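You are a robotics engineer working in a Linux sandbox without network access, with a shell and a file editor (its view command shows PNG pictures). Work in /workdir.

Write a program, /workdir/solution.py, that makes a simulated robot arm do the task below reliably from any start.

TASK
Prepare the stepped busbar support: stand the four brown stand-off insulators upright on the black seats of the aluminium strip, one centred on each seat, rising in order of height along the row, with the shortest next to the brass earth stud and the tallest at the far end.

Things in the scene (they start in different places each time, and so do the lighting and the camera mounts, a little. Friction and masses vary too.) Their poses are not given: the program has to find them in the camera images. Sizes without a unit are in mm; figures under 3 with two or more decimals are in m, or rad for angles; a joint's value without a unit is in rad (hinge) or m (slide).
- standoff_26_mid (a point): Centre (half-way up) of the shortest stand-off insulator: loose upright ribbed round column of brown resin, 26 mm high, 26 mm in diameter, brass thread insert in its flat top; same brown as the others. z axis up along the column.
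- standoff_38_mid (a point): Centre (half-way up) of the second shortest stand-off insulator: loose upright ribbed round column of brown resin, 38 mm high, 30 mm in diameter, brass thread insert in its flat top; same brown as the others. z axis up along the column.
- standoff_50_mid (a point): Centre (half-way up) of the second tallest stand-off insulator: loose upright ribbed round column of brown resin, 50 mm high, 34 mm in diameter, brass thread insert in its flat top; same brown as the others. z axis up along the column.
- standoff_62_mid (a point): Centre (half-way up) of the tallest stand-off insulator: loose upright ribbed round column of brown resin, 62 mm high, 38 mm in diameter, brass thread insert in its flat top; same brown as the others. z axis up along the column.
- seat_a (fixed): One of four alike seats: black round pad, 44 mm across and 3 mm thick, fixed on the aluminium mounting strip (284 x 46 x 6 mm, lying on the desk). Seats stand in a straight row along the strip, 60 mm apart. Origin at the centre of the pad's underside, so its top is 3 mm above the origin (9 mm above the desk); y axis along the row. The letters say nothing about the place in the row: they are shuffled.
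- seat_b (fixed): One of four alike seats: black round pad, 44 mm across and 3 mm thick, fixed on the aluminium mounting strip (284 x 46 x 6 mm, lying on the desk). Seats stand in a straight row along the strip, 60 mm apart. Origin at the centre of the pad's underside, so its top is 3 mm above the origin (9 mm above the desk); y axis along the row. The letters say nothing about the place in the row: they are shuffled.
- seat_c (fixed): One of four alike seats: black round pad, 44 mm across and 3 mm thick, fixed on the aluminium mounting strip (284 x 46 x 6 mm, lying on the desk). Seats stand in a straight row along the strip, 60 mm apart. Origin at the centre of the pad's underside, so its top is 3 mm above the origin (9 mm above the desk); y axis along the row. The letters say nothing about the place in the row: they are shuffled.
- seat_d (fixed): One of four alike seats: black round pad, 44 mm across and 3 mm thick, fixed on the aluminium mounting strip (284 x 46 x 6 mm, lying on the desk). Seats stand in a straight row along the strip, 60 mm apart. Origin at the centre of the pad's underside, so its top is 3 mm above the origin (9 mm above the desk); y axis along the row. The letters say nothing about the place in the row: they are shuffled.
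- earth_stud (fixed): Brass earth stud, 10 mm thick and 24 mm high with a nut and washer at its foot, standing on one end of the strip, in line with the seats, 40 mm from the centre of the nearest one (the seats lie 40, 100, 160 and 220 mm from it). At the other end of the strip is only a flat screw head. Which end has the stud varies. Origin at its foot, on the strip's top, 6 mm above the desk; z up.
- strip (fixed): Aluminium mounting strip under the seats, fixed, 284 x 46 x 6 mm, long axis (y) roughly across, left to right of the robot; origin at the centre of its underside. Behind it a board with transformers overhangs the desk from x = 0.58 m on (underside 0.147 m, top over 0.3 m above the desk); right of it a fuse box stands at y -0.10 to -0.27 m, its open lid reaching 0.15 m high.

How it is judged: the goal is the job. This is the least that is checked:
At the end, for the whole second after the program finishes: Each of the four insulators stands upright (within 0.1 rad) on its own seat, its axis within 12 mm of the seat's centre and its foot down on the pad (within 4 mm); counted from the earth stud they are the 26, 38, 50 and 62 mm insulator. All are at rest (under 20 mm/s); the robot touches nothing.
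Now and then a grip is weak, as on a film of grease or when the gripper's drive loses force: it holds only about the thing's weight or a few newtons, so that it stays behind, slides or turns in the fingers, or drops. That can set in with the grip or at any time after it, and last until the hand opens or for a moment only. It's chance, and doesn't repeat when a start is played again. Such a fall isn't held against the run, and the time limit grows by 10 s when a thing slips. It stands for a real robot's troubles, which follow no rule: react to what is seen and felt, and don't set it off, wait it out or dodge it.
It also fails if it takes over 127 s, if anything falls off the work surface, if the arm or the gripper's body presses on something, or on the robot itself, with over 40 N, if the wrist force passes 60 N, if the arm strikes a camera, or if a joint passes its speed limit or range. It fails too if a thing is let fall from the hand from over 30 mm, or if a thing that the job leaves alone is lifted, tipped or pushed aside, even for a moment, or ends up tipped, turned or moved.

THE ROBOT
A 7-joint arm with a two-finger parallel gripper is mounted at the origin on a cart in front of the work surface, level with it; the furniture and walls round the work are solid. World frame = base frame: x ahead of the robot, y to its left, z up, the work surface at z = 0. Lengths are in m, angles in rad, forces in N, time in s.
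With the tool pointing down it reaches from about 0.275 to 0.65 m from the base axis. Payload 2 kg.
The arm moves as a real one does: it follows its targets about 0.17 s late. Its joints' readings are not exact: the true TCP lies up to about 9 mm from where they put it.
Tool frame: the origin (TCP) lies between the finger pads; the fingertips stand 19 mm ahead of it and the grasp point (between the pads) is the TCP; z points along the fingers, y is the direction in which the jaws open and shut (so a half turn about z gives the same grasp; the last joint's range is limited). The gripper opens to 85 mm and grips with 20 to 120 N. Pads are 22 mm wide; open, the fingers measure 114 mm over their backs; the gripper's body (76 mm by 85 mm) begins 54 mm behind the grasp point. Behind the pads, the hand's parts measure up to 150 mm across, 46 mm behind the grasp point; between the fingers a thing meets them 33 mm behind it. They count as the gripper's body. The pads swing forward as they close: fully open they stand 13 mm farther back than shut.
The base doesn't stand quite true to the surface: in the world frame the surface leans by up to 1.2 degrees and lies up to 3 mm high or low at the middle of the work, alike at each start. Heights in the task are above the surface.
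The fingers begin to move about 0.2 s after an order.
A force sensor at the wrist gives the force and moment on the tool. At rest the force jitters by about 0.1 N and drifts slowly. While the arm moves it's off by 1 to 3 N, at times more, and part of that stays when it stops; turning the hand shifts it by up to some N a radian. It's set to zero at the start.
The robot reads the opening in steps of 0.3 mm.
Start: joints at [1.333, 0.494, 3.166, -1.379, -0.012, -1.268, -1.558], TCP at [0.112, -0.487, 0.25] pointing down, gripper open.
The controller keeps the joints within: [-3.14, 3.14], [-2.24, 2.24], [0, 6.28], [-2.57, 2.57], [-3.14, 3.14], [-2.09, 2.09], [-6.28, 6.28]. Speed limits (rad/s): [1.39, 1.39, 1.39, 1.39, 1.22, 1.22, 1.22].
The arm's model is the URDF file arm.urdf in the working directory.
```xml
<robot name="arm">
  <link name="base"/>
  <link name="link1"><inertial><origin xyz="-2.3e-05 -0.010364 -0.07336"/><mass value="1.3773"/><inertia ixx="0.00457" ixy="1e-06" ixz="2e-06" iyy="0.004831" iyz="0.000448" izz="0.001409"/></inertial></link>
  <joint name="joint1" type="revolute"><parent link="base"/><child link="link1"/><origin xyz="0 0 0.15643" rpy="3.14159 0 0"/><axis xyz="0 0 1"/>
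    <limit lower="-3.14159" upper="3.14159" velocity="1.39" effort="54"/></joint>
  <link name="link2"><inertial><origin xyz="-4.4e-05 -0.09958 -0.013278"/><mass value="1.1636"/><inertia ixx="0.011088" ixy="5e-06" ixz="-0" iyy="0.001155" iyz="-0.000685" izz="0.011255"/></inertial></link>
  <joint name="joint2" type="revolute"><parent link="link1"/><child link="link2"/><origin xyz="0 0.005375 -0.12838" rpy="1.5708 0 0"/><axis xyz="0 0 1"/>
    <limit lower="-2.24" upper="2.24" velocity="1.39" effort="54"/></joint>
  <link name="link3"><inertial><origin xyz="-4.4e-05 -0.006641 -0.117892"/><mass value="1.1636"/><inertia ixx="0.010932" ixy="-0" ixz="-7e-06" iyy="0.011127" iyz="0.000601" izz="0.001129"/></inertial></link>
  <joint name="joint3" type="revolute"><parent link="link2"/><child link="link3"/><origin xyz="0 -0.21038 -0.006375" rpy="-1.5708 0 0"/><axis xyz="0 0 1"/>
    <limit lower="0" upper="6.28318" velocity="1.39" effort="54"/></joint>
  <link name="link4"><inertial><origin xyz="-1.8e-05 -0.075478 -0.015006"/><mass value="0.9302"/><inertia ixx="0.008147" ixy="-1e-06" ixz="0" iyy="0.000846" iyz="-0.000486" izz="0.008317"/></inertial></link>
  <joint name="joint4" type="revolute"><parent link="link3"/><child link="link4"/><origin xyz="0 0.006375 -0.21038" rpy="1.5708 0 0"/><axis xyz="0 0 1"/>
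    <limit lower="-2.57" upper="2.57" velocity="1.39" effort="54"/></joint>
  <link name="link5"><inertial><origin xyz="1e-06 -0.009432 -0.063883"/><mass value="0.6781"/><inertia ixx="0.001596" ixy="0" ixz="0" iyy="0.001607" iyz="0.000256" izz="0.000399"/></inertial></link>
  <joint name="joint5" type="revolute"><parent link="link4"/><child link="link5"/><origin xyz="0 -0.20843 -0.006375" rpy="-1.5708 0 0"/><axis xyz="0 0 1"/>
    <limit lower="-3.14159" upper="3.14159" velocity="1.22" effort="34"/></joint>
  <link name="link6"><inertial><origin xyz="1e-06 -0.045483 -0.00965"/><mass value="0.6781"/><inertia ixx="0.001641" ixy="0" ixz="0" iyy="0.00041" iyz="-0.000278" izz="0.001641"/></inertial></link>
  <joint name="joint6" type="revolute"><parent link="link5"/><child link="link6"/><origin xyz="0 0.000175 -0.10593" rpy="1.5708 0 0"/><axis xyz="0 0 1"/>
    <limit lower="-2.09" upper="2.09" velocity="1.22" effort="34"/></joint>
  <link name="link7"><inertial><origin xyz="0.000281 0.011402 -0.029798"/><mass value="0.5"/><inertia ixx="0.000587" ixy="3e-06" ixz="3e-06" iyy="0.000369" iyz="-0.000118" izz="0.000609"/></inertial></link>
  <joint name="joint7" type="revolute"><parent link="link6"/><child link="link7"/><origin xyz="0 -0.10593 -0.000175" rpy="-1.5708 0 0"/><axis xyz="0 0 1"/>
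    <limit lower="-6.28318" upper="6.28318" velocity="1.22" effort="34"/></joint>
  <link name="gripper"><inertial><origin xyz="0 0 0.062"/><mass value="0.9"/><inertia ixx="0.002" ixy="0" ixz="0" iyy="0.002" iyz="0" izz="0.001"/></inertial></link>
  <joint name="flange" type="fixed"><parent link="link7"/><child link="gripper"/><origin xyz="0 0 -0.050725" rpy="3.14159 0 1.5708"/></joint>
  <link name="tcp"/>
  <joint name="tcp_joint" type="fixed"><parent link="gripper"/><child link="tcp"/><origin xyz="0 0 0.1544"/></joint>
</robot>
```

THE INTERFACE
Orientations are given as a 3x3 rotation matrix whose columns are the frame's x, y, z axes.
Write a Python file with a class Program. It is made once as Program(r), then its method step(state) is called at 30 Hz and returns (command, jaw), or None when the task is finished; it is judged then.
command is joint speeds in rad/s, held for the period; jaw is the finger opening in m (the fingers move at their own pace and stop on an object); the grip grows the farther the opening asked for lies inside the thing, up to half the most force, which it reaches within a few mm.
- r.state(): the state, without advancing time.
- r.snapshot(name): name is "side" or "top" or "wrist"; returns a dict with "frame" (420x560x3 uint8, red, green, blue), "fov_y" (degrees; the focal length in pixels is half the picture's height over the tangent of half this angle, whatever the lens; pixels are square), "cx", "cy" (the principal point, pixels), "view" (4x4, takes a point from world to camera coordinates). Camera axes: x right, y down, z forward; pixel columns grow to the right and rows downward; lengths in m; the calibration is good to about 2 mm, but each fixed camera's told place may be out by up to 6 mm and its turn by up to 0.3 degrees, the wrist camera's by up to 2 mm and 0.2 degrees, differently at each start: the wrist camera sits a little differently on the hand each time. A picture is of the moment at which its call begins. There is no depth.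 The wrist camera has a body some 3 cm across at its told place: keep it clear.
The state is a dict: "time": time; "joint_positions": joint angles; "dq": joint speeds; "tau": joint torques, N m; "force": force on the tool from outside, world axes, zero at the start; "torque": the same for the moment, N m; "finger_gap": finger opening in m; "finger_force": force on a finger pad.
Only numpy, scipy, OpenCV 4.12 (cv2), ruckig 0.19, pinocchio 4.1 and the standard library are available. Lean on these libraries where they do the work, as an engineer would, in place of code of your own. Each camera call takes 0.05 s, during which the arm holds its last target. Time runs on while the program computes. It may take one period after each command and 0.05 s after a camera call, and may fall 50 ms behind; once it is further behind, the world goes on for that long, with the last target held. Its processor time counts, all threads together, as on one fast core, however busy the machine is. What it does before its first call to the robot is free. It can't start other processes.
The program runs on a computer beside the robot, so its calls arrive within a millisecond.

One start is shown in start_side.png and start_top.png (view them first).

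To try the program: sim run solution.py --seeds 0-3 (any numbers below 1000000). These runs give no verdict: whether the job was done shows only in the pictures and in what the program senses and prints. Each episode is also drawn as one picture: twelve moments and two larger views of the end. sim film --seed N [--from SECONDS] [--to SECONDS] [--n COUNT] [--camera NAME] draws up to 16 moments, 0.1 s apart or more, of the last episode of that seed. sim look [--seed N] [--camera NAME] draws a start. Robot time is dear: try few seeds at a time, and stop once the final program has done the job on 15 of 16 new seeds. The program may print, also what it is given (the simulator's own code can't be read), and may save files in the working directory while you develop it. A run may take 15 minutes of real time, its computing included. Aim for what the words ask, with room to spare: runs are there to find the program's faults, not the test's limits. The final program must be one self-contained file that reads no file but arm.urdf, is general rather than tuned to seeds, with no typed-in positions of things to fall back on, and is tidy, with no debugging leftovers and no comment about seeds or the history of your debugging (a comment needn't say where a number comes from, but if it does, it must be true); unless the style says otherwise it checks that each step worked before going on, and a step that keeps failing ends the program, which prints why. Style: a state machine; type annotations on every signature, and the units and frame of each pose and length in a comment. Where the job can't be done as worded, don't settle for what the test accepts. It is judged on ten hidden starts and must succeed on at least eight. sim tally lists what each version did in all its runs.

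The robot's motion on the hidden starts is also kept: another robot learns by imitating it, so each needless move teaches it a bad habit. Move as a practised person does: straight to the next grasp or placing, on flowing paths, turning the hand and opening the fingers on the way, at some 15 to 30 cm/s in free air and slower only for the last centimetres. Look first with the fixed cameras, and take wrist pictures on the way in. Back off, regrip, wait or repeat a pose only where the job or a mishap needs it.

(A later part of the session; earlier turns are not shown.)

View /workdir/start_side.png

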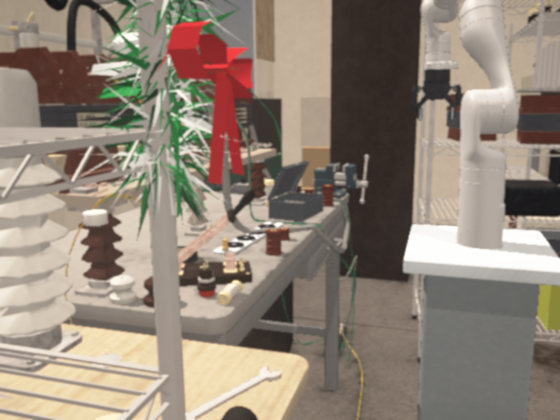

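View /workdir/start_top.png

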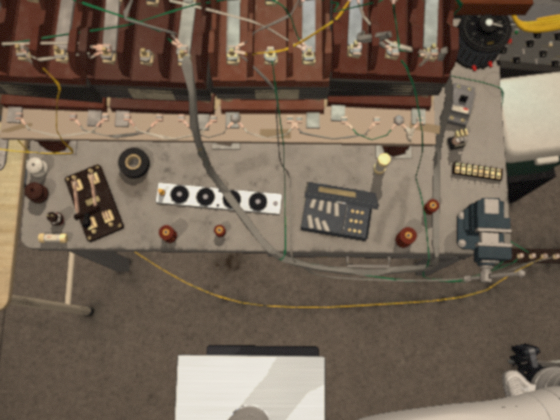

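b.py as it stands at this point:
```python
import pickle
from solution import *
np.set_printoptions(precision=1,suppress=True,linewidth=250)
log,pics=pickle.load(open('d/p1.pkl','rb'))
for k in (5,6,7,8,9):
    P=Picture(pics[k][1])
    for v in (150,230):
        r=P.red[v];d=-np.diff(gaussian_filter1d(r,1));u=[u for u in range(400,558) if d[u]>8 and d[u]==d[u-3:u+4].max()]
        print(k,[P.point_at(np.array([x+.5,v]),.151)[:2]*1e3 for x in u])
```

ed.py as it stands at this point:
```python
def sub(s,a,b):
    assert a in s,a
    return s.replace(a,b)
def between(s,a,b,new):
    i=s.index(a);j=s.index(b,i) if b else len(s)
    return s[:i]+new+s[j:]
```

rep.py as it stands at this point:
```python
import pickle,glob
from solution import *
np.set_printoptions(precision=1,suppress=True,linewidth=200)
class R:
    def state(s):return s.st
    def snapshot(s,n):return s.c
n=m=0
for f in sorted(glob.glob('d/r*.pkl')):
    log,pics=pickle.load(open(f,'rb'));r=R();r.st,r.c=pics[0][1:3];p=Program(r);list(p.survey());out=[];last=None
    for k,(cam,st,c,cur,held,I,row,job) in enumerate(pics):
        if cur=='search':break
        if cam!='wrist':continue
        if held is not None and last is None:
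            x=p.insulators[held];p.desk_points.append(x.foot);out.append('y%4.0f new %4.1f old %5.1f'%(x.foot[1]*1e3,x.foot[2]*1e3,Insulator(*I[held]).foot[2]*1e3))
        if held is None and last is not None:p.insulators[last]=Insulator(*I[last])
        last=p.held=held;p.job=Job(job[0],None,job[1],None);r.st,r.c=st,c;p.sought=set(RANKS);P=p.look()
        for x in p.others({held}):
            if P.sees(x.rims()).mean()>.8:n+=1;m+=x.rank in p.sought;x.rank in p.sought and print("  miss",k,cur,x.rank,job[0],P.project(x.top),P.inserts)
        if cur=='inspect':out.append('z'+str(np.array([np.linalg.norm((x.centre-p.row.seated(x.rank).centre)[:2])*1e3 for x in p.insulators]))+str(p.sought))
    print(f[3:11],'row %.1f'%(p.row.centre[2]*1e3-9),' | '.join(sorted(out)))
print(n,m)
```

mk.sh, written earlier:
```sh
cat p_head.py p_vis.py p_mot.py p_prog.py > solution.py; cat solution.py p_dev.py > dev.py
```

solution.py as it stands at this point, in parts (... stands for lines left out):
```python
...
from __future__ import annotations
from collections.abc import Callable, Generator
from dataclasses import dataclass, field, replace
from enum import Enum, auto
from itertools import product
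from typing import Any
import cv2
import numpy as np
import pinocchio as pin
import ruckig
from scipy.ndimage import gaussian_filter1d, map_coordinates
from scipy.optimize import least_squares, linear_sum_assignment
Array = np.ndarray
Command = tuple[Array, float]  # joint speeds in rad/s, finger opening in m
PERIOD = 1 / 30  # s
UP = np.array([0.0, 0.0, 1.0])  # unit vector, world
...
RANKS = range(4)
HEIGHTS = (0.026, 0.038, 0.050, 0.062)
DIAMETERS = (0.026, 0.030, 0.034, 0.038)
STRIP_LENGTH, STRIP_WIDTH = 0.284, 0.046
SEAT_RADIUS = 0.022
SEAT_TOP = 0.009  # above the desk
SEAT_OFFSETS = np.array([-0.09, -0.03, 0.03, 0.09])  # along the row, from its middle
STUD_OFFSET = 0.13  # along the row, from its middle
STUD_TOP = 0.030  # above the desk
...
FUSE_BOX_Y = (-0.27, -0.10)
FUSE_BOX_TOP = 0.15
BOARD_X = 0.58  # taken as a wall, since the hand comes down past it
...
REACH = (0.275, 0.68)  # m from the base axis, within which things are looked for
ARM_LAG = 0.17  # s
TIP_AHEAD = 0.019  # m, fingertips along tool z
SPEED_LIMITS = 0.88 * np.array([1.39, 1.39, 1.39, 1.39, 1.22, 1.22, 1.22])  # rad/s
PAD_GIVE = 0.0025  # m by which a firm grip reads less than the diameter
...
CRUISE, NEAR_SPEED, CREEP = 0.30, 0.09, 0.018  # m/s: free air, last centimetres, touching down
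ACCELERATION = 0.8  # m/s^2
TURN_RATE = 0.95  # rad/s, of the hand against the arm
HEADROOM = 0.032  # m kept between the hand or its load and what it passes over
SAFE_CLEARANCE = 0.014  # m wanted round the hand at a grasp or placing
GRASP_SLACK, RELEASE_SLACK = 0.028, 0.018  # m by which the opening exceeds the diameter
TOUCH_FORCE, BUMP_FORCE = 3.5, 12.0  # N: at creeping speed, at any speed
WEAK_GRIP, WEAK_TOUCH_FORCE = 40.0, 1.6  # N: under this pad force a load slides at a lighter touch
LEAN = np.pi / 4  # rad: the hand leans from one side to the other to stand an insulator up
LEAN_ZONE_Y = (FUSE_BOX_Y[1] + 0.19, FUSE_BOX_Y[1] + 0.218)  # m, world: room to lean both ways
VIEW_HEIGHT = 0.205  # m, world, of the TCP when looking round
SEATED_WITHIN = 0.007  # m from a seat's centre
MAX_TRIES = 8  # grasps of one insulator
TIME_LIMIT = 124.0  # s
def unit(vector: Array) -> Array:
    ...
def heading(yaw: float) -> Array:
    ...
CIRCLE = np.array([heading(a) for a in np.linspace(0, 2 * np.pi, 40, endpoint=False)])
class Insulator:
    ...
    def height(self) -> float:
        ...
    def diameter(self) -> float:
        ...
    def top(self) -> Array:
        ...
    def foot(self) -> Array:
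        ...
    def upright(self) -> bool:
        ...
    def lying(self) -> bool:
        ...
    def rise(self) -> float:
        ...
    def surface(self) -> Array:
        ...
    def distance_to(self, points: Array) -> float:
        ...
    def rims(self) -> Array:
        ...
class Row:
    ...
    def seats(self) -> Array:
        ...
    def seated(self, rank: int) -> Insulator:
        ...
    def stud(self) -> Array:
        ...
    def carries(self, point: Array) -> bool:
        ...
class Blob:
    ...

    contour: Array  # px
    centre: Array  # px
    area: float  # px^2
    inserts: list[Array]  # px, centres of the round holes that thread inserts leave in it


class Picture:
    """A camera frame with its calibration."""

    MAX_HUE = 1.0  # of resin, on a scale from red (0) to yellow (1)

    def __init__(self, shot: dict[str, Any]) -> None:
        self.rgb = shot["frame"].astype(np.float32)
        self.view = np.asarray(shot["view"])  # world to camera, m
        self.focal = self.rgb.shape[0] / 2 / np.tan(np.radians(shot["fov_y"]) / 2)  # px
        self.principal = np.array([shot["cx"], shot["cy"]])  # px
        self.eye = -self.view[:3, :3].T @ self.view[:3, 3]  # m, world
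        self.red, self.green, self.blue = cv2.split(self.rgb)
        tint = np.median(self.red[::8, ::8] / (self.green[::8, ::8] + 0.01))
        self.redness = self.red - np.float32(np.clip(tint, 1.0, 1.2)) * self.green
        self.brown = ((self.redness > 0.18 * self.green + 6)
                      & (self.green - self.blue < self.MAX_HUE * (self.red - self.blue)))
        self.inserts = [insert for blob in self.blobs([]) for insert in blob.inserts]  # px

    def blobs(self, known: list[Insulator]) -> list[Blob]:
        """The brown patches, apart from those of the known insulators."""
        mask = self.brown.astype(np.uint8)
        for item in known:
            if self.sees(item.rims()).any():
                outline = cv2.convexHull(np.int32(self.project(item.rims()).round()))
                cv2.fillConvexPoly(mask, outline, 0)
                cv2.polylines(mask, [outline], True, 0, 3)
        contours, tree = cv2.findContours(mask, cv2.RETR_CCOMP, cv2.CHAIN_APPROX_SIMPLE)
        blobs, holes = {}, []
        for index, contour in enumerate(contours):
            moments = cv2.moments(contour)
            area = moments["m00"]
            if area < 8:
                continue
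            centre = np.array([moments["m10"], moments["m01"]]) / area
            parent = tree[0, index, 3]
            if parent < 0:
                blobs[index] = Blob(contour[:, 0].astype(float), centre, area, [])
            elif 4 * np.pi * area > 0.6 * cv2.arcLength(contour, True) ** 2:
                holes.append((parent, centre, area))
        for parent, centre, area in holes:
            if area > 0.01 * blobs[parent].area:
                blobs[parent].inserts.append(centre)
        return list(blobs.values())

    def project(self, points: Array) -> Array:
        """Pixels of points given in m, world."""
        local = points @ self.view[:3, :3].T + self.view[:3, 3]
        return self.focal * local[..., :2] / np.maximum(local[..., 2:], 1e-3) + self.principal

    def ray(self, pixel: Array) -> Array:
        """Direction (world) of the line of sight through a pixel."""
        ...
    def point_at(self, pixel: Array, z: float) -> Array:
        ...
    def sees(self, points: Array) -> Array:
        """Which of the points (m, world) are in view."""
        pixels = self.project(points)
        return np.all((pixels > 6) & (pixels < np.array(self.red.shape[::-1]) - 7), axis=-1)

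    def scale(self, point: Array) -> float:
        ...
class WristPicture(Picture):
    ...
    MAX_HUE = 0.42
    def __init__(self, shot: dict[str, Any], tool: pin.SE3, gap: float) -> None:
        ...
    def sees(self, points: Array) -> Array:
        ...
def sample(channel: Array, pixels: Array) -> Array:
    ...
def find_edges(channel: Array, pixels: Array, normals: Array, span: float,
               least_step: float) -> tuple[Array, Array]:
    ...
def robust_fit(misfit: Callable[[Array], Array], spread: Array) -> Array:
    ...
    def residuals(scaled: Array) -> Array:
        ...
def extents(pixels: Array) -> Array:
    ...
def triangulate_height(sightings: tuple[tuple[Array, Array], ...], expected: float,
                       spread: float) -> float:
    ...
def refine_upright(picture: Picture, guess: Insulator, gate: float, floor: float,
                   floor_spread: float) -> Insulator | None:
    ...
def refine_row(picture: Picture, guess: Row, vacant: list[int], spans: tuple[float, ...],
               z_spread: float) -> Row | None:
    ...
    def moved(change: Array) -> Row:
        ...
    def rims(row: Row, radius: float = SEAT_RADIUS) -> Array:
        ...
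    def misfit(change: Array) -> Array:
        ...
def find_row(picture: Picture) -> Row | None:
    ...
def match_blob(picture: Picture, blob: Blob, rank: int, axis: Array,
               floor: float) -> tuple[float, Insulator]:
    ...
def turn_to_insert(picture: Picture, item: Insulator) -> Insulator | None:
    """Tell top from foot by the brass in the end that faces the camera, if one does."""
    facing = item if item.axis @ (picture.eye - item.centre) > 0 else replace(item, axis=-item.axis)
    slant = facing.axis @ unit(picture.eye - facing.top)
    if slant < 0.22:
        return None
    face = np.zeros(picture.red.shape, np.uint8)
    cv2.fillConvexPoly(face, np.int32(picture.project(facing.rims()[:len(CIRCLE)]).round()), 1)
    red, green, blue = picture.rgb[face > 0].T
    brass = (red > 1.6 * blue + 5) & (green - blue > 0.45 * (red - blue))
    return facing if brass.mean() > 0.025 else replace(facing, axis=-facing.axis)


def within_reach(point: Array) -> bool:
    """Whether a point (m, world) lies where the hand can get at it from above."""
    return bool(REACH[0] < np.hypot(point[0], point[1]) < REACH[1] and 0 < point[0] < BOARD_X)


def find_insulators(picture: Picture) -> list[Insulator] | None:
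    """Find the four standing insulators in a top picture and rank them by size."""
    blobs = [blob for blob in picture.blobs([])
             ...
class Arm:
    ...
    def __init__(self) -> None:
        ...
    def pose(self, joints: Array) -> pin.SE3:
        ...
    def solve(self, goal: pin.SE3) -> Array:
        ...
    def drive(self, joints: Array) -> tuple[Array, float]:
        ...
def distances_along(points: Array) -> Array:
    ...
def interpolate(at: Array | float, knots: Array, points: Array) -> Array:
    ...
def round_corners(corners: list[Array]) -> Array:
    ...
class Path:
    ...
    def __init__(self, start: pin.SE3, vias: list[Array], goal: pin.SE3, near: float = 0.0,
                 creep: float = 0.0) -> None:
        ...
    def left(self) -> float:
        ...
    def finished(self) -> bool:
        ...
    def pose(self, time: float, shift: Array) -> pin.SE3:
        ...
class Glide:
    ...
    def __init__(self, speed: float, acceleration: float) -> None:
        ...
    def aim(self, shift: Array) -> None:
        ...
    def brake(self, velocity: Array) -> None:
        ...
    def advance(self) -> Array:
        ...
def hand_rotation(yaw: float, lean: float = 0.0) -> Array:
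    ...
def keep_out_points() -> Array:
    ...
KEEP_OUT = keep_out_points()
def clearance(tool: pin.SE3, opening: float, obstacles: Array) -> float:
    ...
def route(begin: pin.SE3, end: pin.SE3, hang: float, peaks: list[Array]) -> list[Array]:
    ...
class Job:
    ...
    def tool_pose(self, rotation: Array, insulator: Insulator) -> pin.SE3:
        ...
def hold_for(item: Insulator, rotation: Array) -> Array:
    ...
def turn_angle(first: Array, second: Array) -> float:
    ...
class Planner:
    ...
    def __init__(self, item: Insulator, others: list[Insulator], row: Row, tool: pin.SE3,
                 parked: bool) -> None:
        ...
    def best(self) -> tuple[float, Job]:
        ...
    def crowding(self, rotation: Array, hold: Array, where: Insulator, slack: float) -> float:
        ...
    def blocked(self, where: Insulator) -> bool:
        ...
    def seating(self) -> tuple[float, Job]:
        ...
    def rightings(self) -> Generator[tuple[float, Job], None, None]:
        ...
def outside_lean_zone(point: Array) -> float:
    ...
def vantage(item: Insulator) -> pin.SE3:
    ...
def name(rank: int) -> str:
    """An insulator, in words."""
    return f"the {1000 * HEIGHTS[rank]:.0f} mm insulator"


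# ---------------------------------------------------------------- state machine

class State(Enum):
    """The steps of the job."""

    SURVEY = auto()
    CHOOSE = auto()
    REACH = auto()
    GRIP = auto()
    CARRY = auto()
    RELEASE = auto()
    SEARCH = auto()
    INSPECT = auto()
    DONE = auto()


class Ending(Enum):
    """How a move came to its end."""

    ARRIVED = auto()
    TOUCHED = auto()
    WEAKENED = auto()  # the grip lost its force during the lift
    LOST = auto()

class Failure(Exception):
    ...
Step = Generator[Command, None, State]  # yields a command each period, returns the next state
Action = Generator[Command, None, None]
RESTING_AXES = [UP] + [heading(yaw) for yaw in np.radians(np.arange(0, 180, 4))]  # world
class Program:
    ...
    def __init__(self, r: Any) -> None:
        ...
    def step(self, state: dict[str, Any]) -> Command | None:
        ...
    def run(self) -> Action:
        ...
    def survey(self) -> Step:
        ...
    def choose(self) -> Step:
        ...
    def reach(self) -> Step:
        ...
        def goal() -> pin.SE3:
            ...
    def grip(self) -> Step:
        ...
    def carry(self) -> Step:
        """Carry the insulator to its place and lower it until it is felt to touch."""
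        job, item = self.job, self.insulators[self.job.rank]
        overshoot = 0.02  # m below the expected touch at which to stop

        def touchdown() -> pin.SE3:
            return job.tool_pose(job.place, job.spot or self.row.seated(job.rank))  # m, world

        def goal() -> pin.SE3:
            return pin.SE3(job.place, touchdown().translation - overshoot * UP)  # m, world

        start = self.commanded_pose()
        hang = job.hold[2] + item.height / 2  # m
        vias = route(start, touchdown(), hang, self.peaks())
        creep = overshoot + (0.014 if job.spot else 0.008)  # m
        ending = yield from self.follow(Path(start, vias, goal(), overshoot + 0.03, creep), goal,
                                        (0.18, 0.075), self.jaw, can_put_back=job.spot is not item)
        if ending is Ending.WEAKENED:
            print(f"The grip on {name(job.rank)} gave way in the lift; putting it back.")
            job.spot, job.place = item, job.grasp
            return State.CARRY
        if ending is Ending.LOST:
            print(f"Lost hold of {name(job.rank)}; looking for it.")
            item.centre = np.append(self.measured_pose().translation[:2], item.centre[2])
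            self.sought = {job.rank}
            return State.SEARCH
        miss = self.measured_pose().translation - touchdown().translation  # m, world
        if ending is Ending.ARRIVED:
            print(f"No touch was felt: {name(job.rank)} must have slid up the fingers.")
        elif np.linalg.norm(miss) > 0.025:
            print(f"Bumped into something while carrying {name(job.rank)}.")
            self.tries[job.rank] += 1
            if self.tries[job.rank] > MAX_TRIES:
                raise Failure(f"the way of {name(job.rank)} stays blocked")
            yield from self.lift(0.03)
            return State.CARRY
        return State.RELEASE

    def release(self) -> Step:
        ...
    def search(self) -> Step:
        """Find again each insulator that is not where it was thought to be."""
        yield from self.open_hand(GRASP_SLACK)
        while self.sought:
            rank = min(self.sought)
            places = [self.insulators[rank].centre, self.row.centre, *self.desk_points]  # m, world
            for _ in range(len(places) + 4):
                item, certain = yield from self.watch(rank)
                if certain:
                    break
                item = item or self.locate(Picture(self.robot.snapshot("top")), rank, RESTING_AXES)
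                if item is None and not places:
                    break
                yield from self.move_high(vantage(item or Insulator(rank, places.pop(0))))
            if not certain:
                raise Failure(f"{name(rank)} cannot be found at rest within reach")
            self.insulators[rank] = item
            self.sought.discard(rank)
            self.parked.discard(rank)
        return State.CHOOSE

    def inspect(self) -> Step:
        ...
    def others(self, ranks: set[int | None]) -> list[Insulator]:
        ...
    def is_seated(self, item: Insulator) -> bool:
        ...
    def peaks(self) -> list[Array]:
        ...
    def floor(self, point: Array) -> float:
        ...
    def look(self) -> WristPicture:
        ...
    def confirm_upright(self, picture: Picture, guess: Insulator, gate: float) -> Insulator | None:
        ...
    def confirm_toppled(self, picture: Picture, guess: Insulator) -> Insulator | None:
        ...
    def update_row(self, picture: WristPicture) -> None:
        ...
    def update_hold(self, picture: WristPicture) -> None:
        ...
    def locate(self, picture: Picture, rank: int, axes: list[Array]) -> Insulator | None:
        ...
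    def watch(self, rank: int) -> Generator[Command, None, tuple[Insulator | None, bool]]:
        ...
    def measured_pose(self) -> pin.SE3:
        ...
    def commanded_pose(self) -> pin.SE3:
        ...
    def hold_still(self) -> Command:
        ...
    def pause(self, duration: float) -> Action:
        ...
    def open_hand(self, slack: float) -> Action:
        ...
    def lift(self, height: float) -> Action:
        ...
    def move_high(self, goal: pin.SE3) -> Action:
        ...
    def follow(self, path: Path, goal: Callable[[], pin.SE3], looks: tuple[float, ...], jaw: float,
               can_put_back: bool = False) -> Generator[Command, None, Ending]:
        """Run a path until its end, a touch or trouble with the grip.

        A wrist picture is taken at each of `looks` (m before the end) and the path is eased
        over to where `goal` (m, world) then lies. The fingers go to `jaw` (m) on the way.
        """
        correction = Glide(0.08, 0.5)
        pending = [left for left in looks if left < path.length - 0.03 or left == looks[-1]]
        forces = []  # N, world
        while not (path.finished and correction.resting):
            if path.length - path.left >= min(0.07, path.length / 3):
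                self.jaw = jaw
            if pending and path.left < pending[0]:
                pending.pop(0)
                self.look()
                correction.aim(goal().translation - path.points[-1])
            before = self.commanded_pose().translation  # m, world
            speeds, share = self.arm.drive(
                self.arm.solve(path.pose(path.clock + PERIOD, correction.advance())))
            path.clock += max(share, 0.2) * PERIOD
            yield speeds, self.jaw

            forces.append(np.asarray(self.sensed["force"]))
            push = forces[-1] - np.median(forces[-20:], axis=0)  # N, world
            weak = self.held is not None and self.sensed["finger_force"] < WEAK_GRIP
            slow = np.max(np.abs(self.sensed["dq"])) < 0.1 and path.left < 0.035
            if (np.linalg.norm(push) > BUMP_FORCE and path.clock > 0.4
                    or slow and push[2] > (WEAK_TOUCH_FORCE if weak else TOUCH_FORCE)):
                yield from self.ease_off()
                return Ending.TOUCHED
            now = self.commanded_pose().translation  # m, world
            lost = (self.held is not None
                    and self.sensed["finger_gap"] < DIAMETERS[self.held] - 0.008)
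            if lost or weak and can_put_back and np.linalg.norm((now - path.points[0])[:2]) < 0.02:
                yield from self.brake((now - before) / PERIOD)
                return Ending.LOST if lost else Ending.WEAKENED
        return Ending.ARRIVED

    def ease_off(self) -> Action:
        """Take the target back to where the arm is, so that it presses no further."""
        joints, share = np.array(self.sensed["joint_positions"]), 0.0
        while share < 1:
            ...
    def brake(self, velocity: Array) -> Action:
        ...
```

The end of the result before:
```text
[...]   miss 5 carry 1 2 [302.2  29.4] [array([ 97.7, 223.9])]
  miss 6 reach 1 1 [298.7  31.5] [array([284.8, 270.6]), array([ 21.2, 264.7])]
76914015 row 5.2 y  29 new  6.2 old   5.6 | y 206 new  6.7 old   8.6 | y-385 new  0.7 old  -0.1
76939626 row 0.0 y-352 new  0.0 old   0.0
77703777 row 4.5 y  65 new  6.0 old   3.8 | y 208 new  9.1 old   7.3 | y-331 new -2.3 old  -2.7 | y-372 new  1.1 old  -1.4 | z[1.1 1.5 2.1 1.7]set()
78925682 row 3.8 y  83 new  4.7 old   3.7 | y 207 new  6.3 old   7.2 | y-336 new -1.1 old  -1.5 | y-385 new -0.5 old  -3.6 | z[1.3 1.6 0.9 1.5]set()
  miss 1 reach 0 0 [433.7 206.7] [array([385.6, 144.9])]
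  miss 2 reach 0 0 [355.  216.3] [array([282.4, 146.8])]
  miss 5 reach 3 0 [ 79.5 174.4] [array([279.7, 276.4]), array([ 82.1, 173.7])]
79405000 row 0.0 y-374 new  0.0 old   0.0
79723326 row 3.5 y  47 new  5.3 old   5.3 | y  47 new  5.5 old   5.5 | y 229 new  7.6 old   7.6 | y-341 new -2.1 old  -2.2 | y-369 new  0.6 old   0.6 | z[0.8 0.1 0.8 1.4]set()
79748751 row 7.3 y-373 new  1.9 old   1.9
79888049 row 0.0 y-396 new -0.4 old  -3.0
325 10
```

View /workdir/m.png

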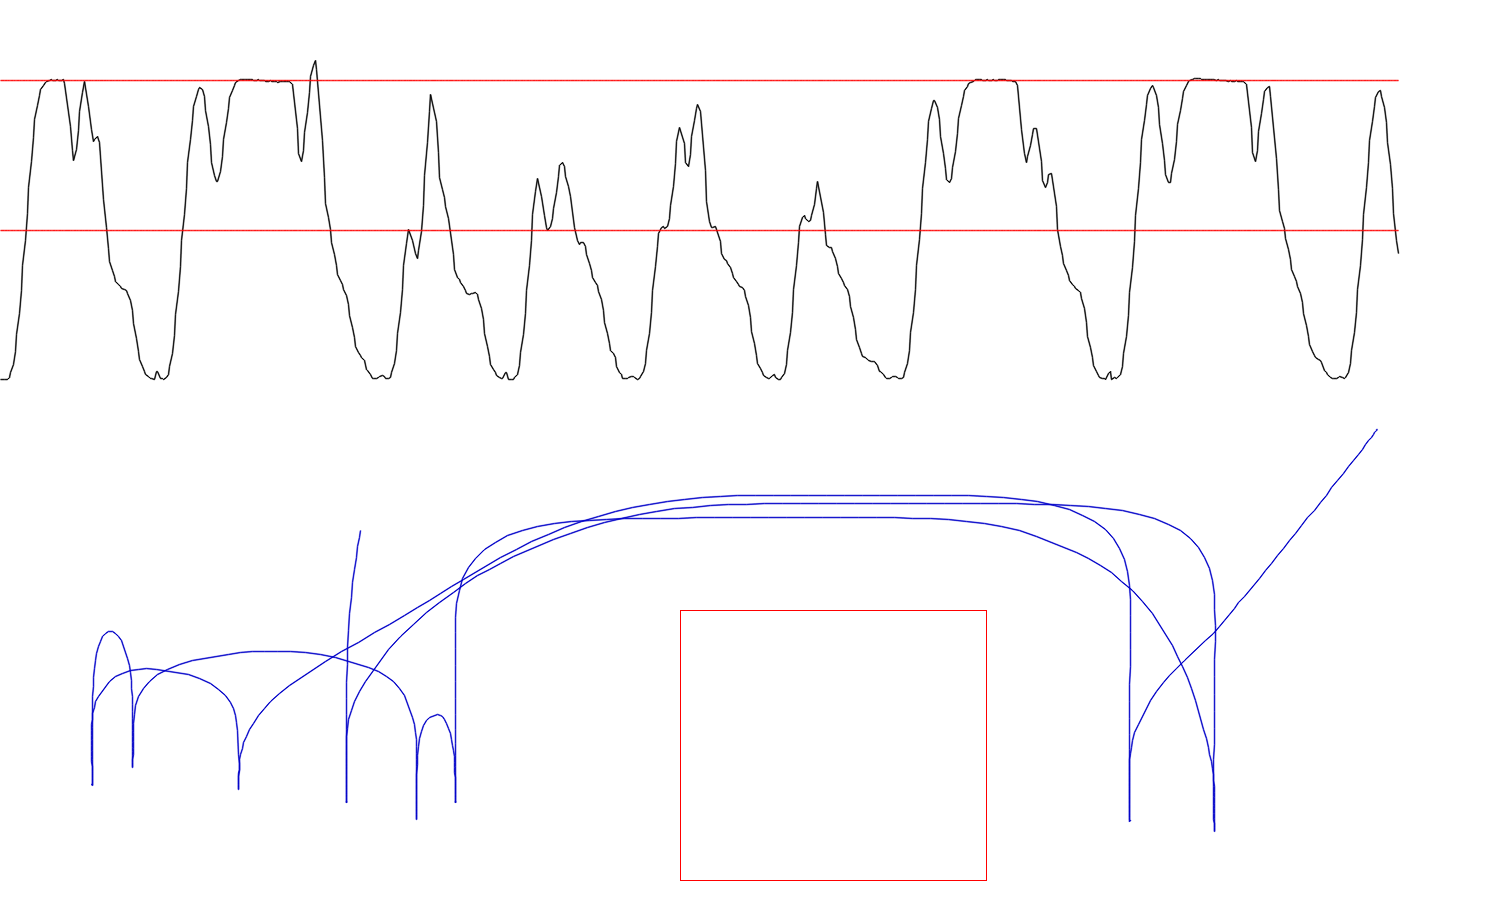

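```bash
cd /workdir; cat > b.py <<'E'
import pickle
from solution import *
A=Arm();log,pics=pickle.load(open('d/r79405000.pkl','rb'));o=[]
for k,r in((1,0),(2,0),(3,0),(5,3)):
    cam,st,c,cur,held,I,row,job=pics[k];P=WristPicture(c,A.pose(st['joint_positions']),st['finger_gap']);x,y=P.project(Insulator(*I[r]).top).astype(int);s=np.s_[y-40:y+40,x-40:x+40]
    o.append(np.vstack([P.rgb[s][...,::-1],np.dstack([P.brown[s]*255]*3),np.dstack([(P.brown|(P.red>1.6*P.blue+5))[s]*255]*3)]))
cv2.imwrite('m.png',cv2.resize(np.hstack(o).astype('u1'),None,fx=4,fy=4,interpolation=0))
E
python3 b.py
```

View /workdir/m.png

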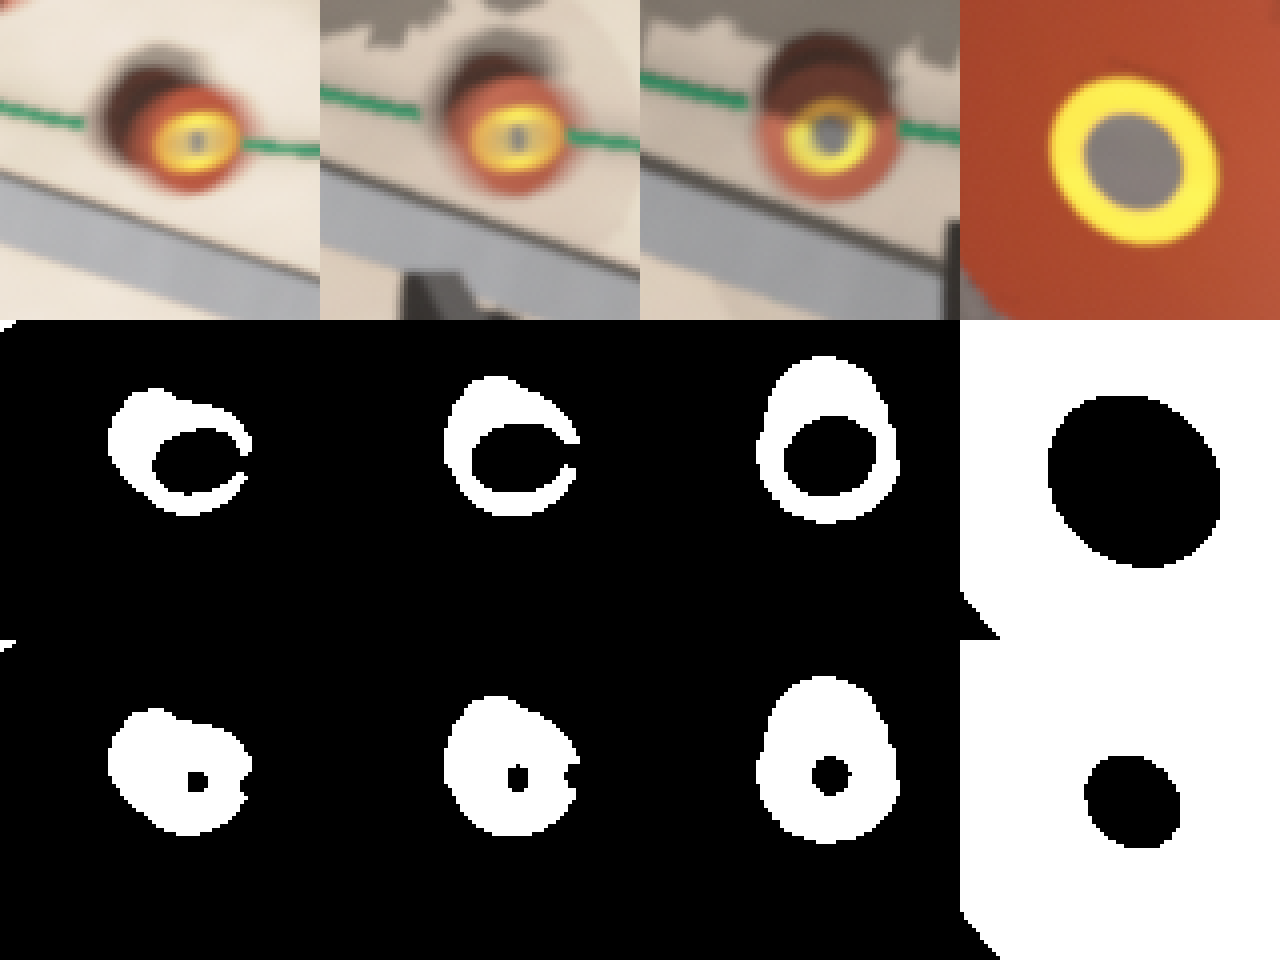

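```bash
cd /workdir; python3 - <<'E'
from ed import *
import textwrap
s=open('p_vis.py').read()
i=s.index("        contours, tree = cv2.findContours");j=s.index("\n    def project")
body=textwrap.indent(textwrap.dedent(s[i:j]),'    ')
s=s[:i]+"        return find_blobs(mask)\n"+s[j:]
s=sub(s,"class Picture:",'def find_blobs(mask: Array) -> list[Blob]:\n    """The patches of a mask, each with its round holes."""\n'+body.replace("findContours(mask,","findContours(np.uint8(mask),")+"\n\nclass Picture:")
s=sub(s,"        self.inserts = [insert for blob in self.blobs([]) for insert in blob.inserts]  # px\n",'''        self.brass = ((self.red > 1.6 * self.blue + 5)
                      & (self.green - self.blue >= 0.42 * (self.red - self.blue)))
        # Where motion blur has broken the brown round an insert, its grey bore still shows.
        rings, bores = ([insert for blob in find_blobs(mask) for insert in blob.inserts]
                        for mask in (self.brown, self.brown | self.brass))  # px
        self.inserts = rings + [bore for bore in bores
                                if all(np.linalg.norm(bore - ring) > 10 for ring in rings)]  # px
''')
s=between(s,"    red, green, blue = picture.rgb[face","\n\ndef within_reach","    return facing if picture.brass[face > 0].mean() > 0.025 else replace(facing, axis=-facing.axis)\n")
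s=sub(s,'self.rgb = shot["frame"].astype(np.float32)','self.red, self.green, self.blue = cv2.split(shot["frame"].astype(np.float32))')
s=sub(s,"        self.red, self.green, self.blue = cv2.split(self.rgb)\n","").replace("self.rgb.shape","self.red.shape")
s=sub(s,"        self.eye = -self","        self.eye = -self")
open('p_vis.py','w').write(s)
s=open('p_prog.py').read()
s=sub(s,"    LOST = auto()\n","    LOST = auto()  # the fingers have closed on nothing\n    UNSEEN = auto()  # no picture on the way showed the insulator to be grasped\n")
s=between(s,"            now = self.commanded_pose().translation","        return Ending.ARRIVED",'''            now = self.commanded_pose().translation  # m, world
            if self.held is not None and self.sensed["finger_gap"] < DIAMETERS[self.held] - 0.008:
                trouble = Ending.LOST
            elif weak and can_put_back and np.linalg.norm((now - path.points[0])[:2]) < 0.02:
                trouble = Ending.WEAKENED
            elif self.sought and looks and not pending:
                trouble = Ending.UNSEEN
            else:
                continue
            yield from self.brake((now - before) / PERIOD)
            return trouble
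''')
s=sub(s,"until its end, a touch or trouble with the grip.","until its end, a touch or some trouble.")
s=sub(s,'''            rank = min(self.sought)
''','''            rank = min(self.sought)
            print(f"Looking for {name(rank)}.")
''').replace("; looking for it.",".")
open('p_prog.py','w').write(s)
E
sh mk.sh; python3 rep.py | cut -c1-160 | tail -12;  python3 -m pyflakes solution.py; awk 'length>100' solution.py; sim run solution.py --seeds 100-105
```

```text
  miss 5 carry 1 2 [302.2  29.4] [array([ 97.7, 223.9])]
  miss 6 reach 1 1 [298.7  31.5] [array([284.8, 270.6]), array([ 21.2, 264.7])]
76914015 row 5.2 y  29 new  6.2 old   5.6 | y 206 new  6.7 old   8.6 | y-385 new  0.7 old  -0.1
76939626 row 0.0 y-352 new  0.0 old   0.0
77703777 row 4.5 y  65 new  6.0 old   3.8 | y 208 new  9.1 old   7.3 | y-331 new -2.3 old  -2.7 | y-372 new  1.1 old  -1.4 | z[1.1 1.5 2.1 1.7]set()
78925682 row 3.8 y  83 new  4.7 old   3.7 | y 207 new  6.3 old   7.2 | y-336 new -1.1 old  -1.5 | y-385 new -0.5 old  -3.6 | z[1.3 1.6 0.9 1.5]set()
  miss 4 carry 3 0 [107.4 169.9] [array([102. , 170.6])]
79405000 row 0.0 y-373 new  3.3 old   0.0
79723326 row 3.5 y  47 new  5.3 old   5.3 | y  47 new  5.5 old   5.5 | y 229 new  7.6 old   7.6 | y-341 new -2.1 old  -2.2 | y-369 new  0.6 old   0.6 | z[0.8 0.
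79748751 row 7.3 y-373 new  1.9 old   1.9
79888049 row 0.0 y-396 new -0.4 old  -3.0
325 8
seed 100: ran (31.57 s, 0.07 s of it while the program computed)
  peaks (forces smoothed over 0.04 s; joint_speed as a share of its limit): {'wrist_N': 13.97, 'joint_speed': 0.79}
  printed:
    Done: all four insulators were seen standing on their seats.
seed 101: ran (28.67 s)
  peaks (forces smoothed over 0.04 s; joint_speed as a share of its limit): {'wrist_N': 7.64, 'joint_speed': 0.62}
  printed:
    The grip on the 26 mm insulator gave way in the lift; putting it back.
    Lost hold of the 26 mm insulator.
    Looking for the 26 mm insulator.
    Done: all four insulators were seen standing on their seats.
seed 102: ran (25.97 s)
  peaks (forces smoothed over 0.04 s; joint_speed as a share of its limit): {'wrist_N': 7.32, 'joint_speed': 0.62}
  printed:
    Done: all four insulators were seen standing on their seats.
seed 103: ran (26.05 s)
  peaks (forces smoothed over 0.04 s; joint_speed as a share of its limit): {'wrist_N': 7.17, 'joint_speed': 0.76}
  printed:
    Done: all four insulators were seen standing on their seats.
seed 104: ran (25.62 s)
  peaks (forces smoothed over 0.04 s; joint_speed as a share of its limit): {'wrist_N': 8.2, 'joint_speed': 0.66}
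  printed:
    Done: all four insulators were seen standing on their seats.
seed 105: ran (25.62 s)
  peaks (forces smoothed over 0.04 s; joint_speed as a share of its limit): {'wrist_N': 6.33, 'joint_speed': 0.75}
  printed:
    Done: all four insulators were seen standing on their seats.
seed 100 drawn, picture: /workdir/pics/film_36_100.png
seed 101 drawn, picture: /workdir/pics/film_36_101.png
seed 102 drawn, picture: /workdir/pics/film_36_102.png
seed 103 drawn, picture: /workdir/pics/film_36_103.png
seed 104 drawn, picture: /workdir/pics/film_36_104.png
seed 105 drawn, picture: /workdir/pics/film_36_105.png
6 run
```

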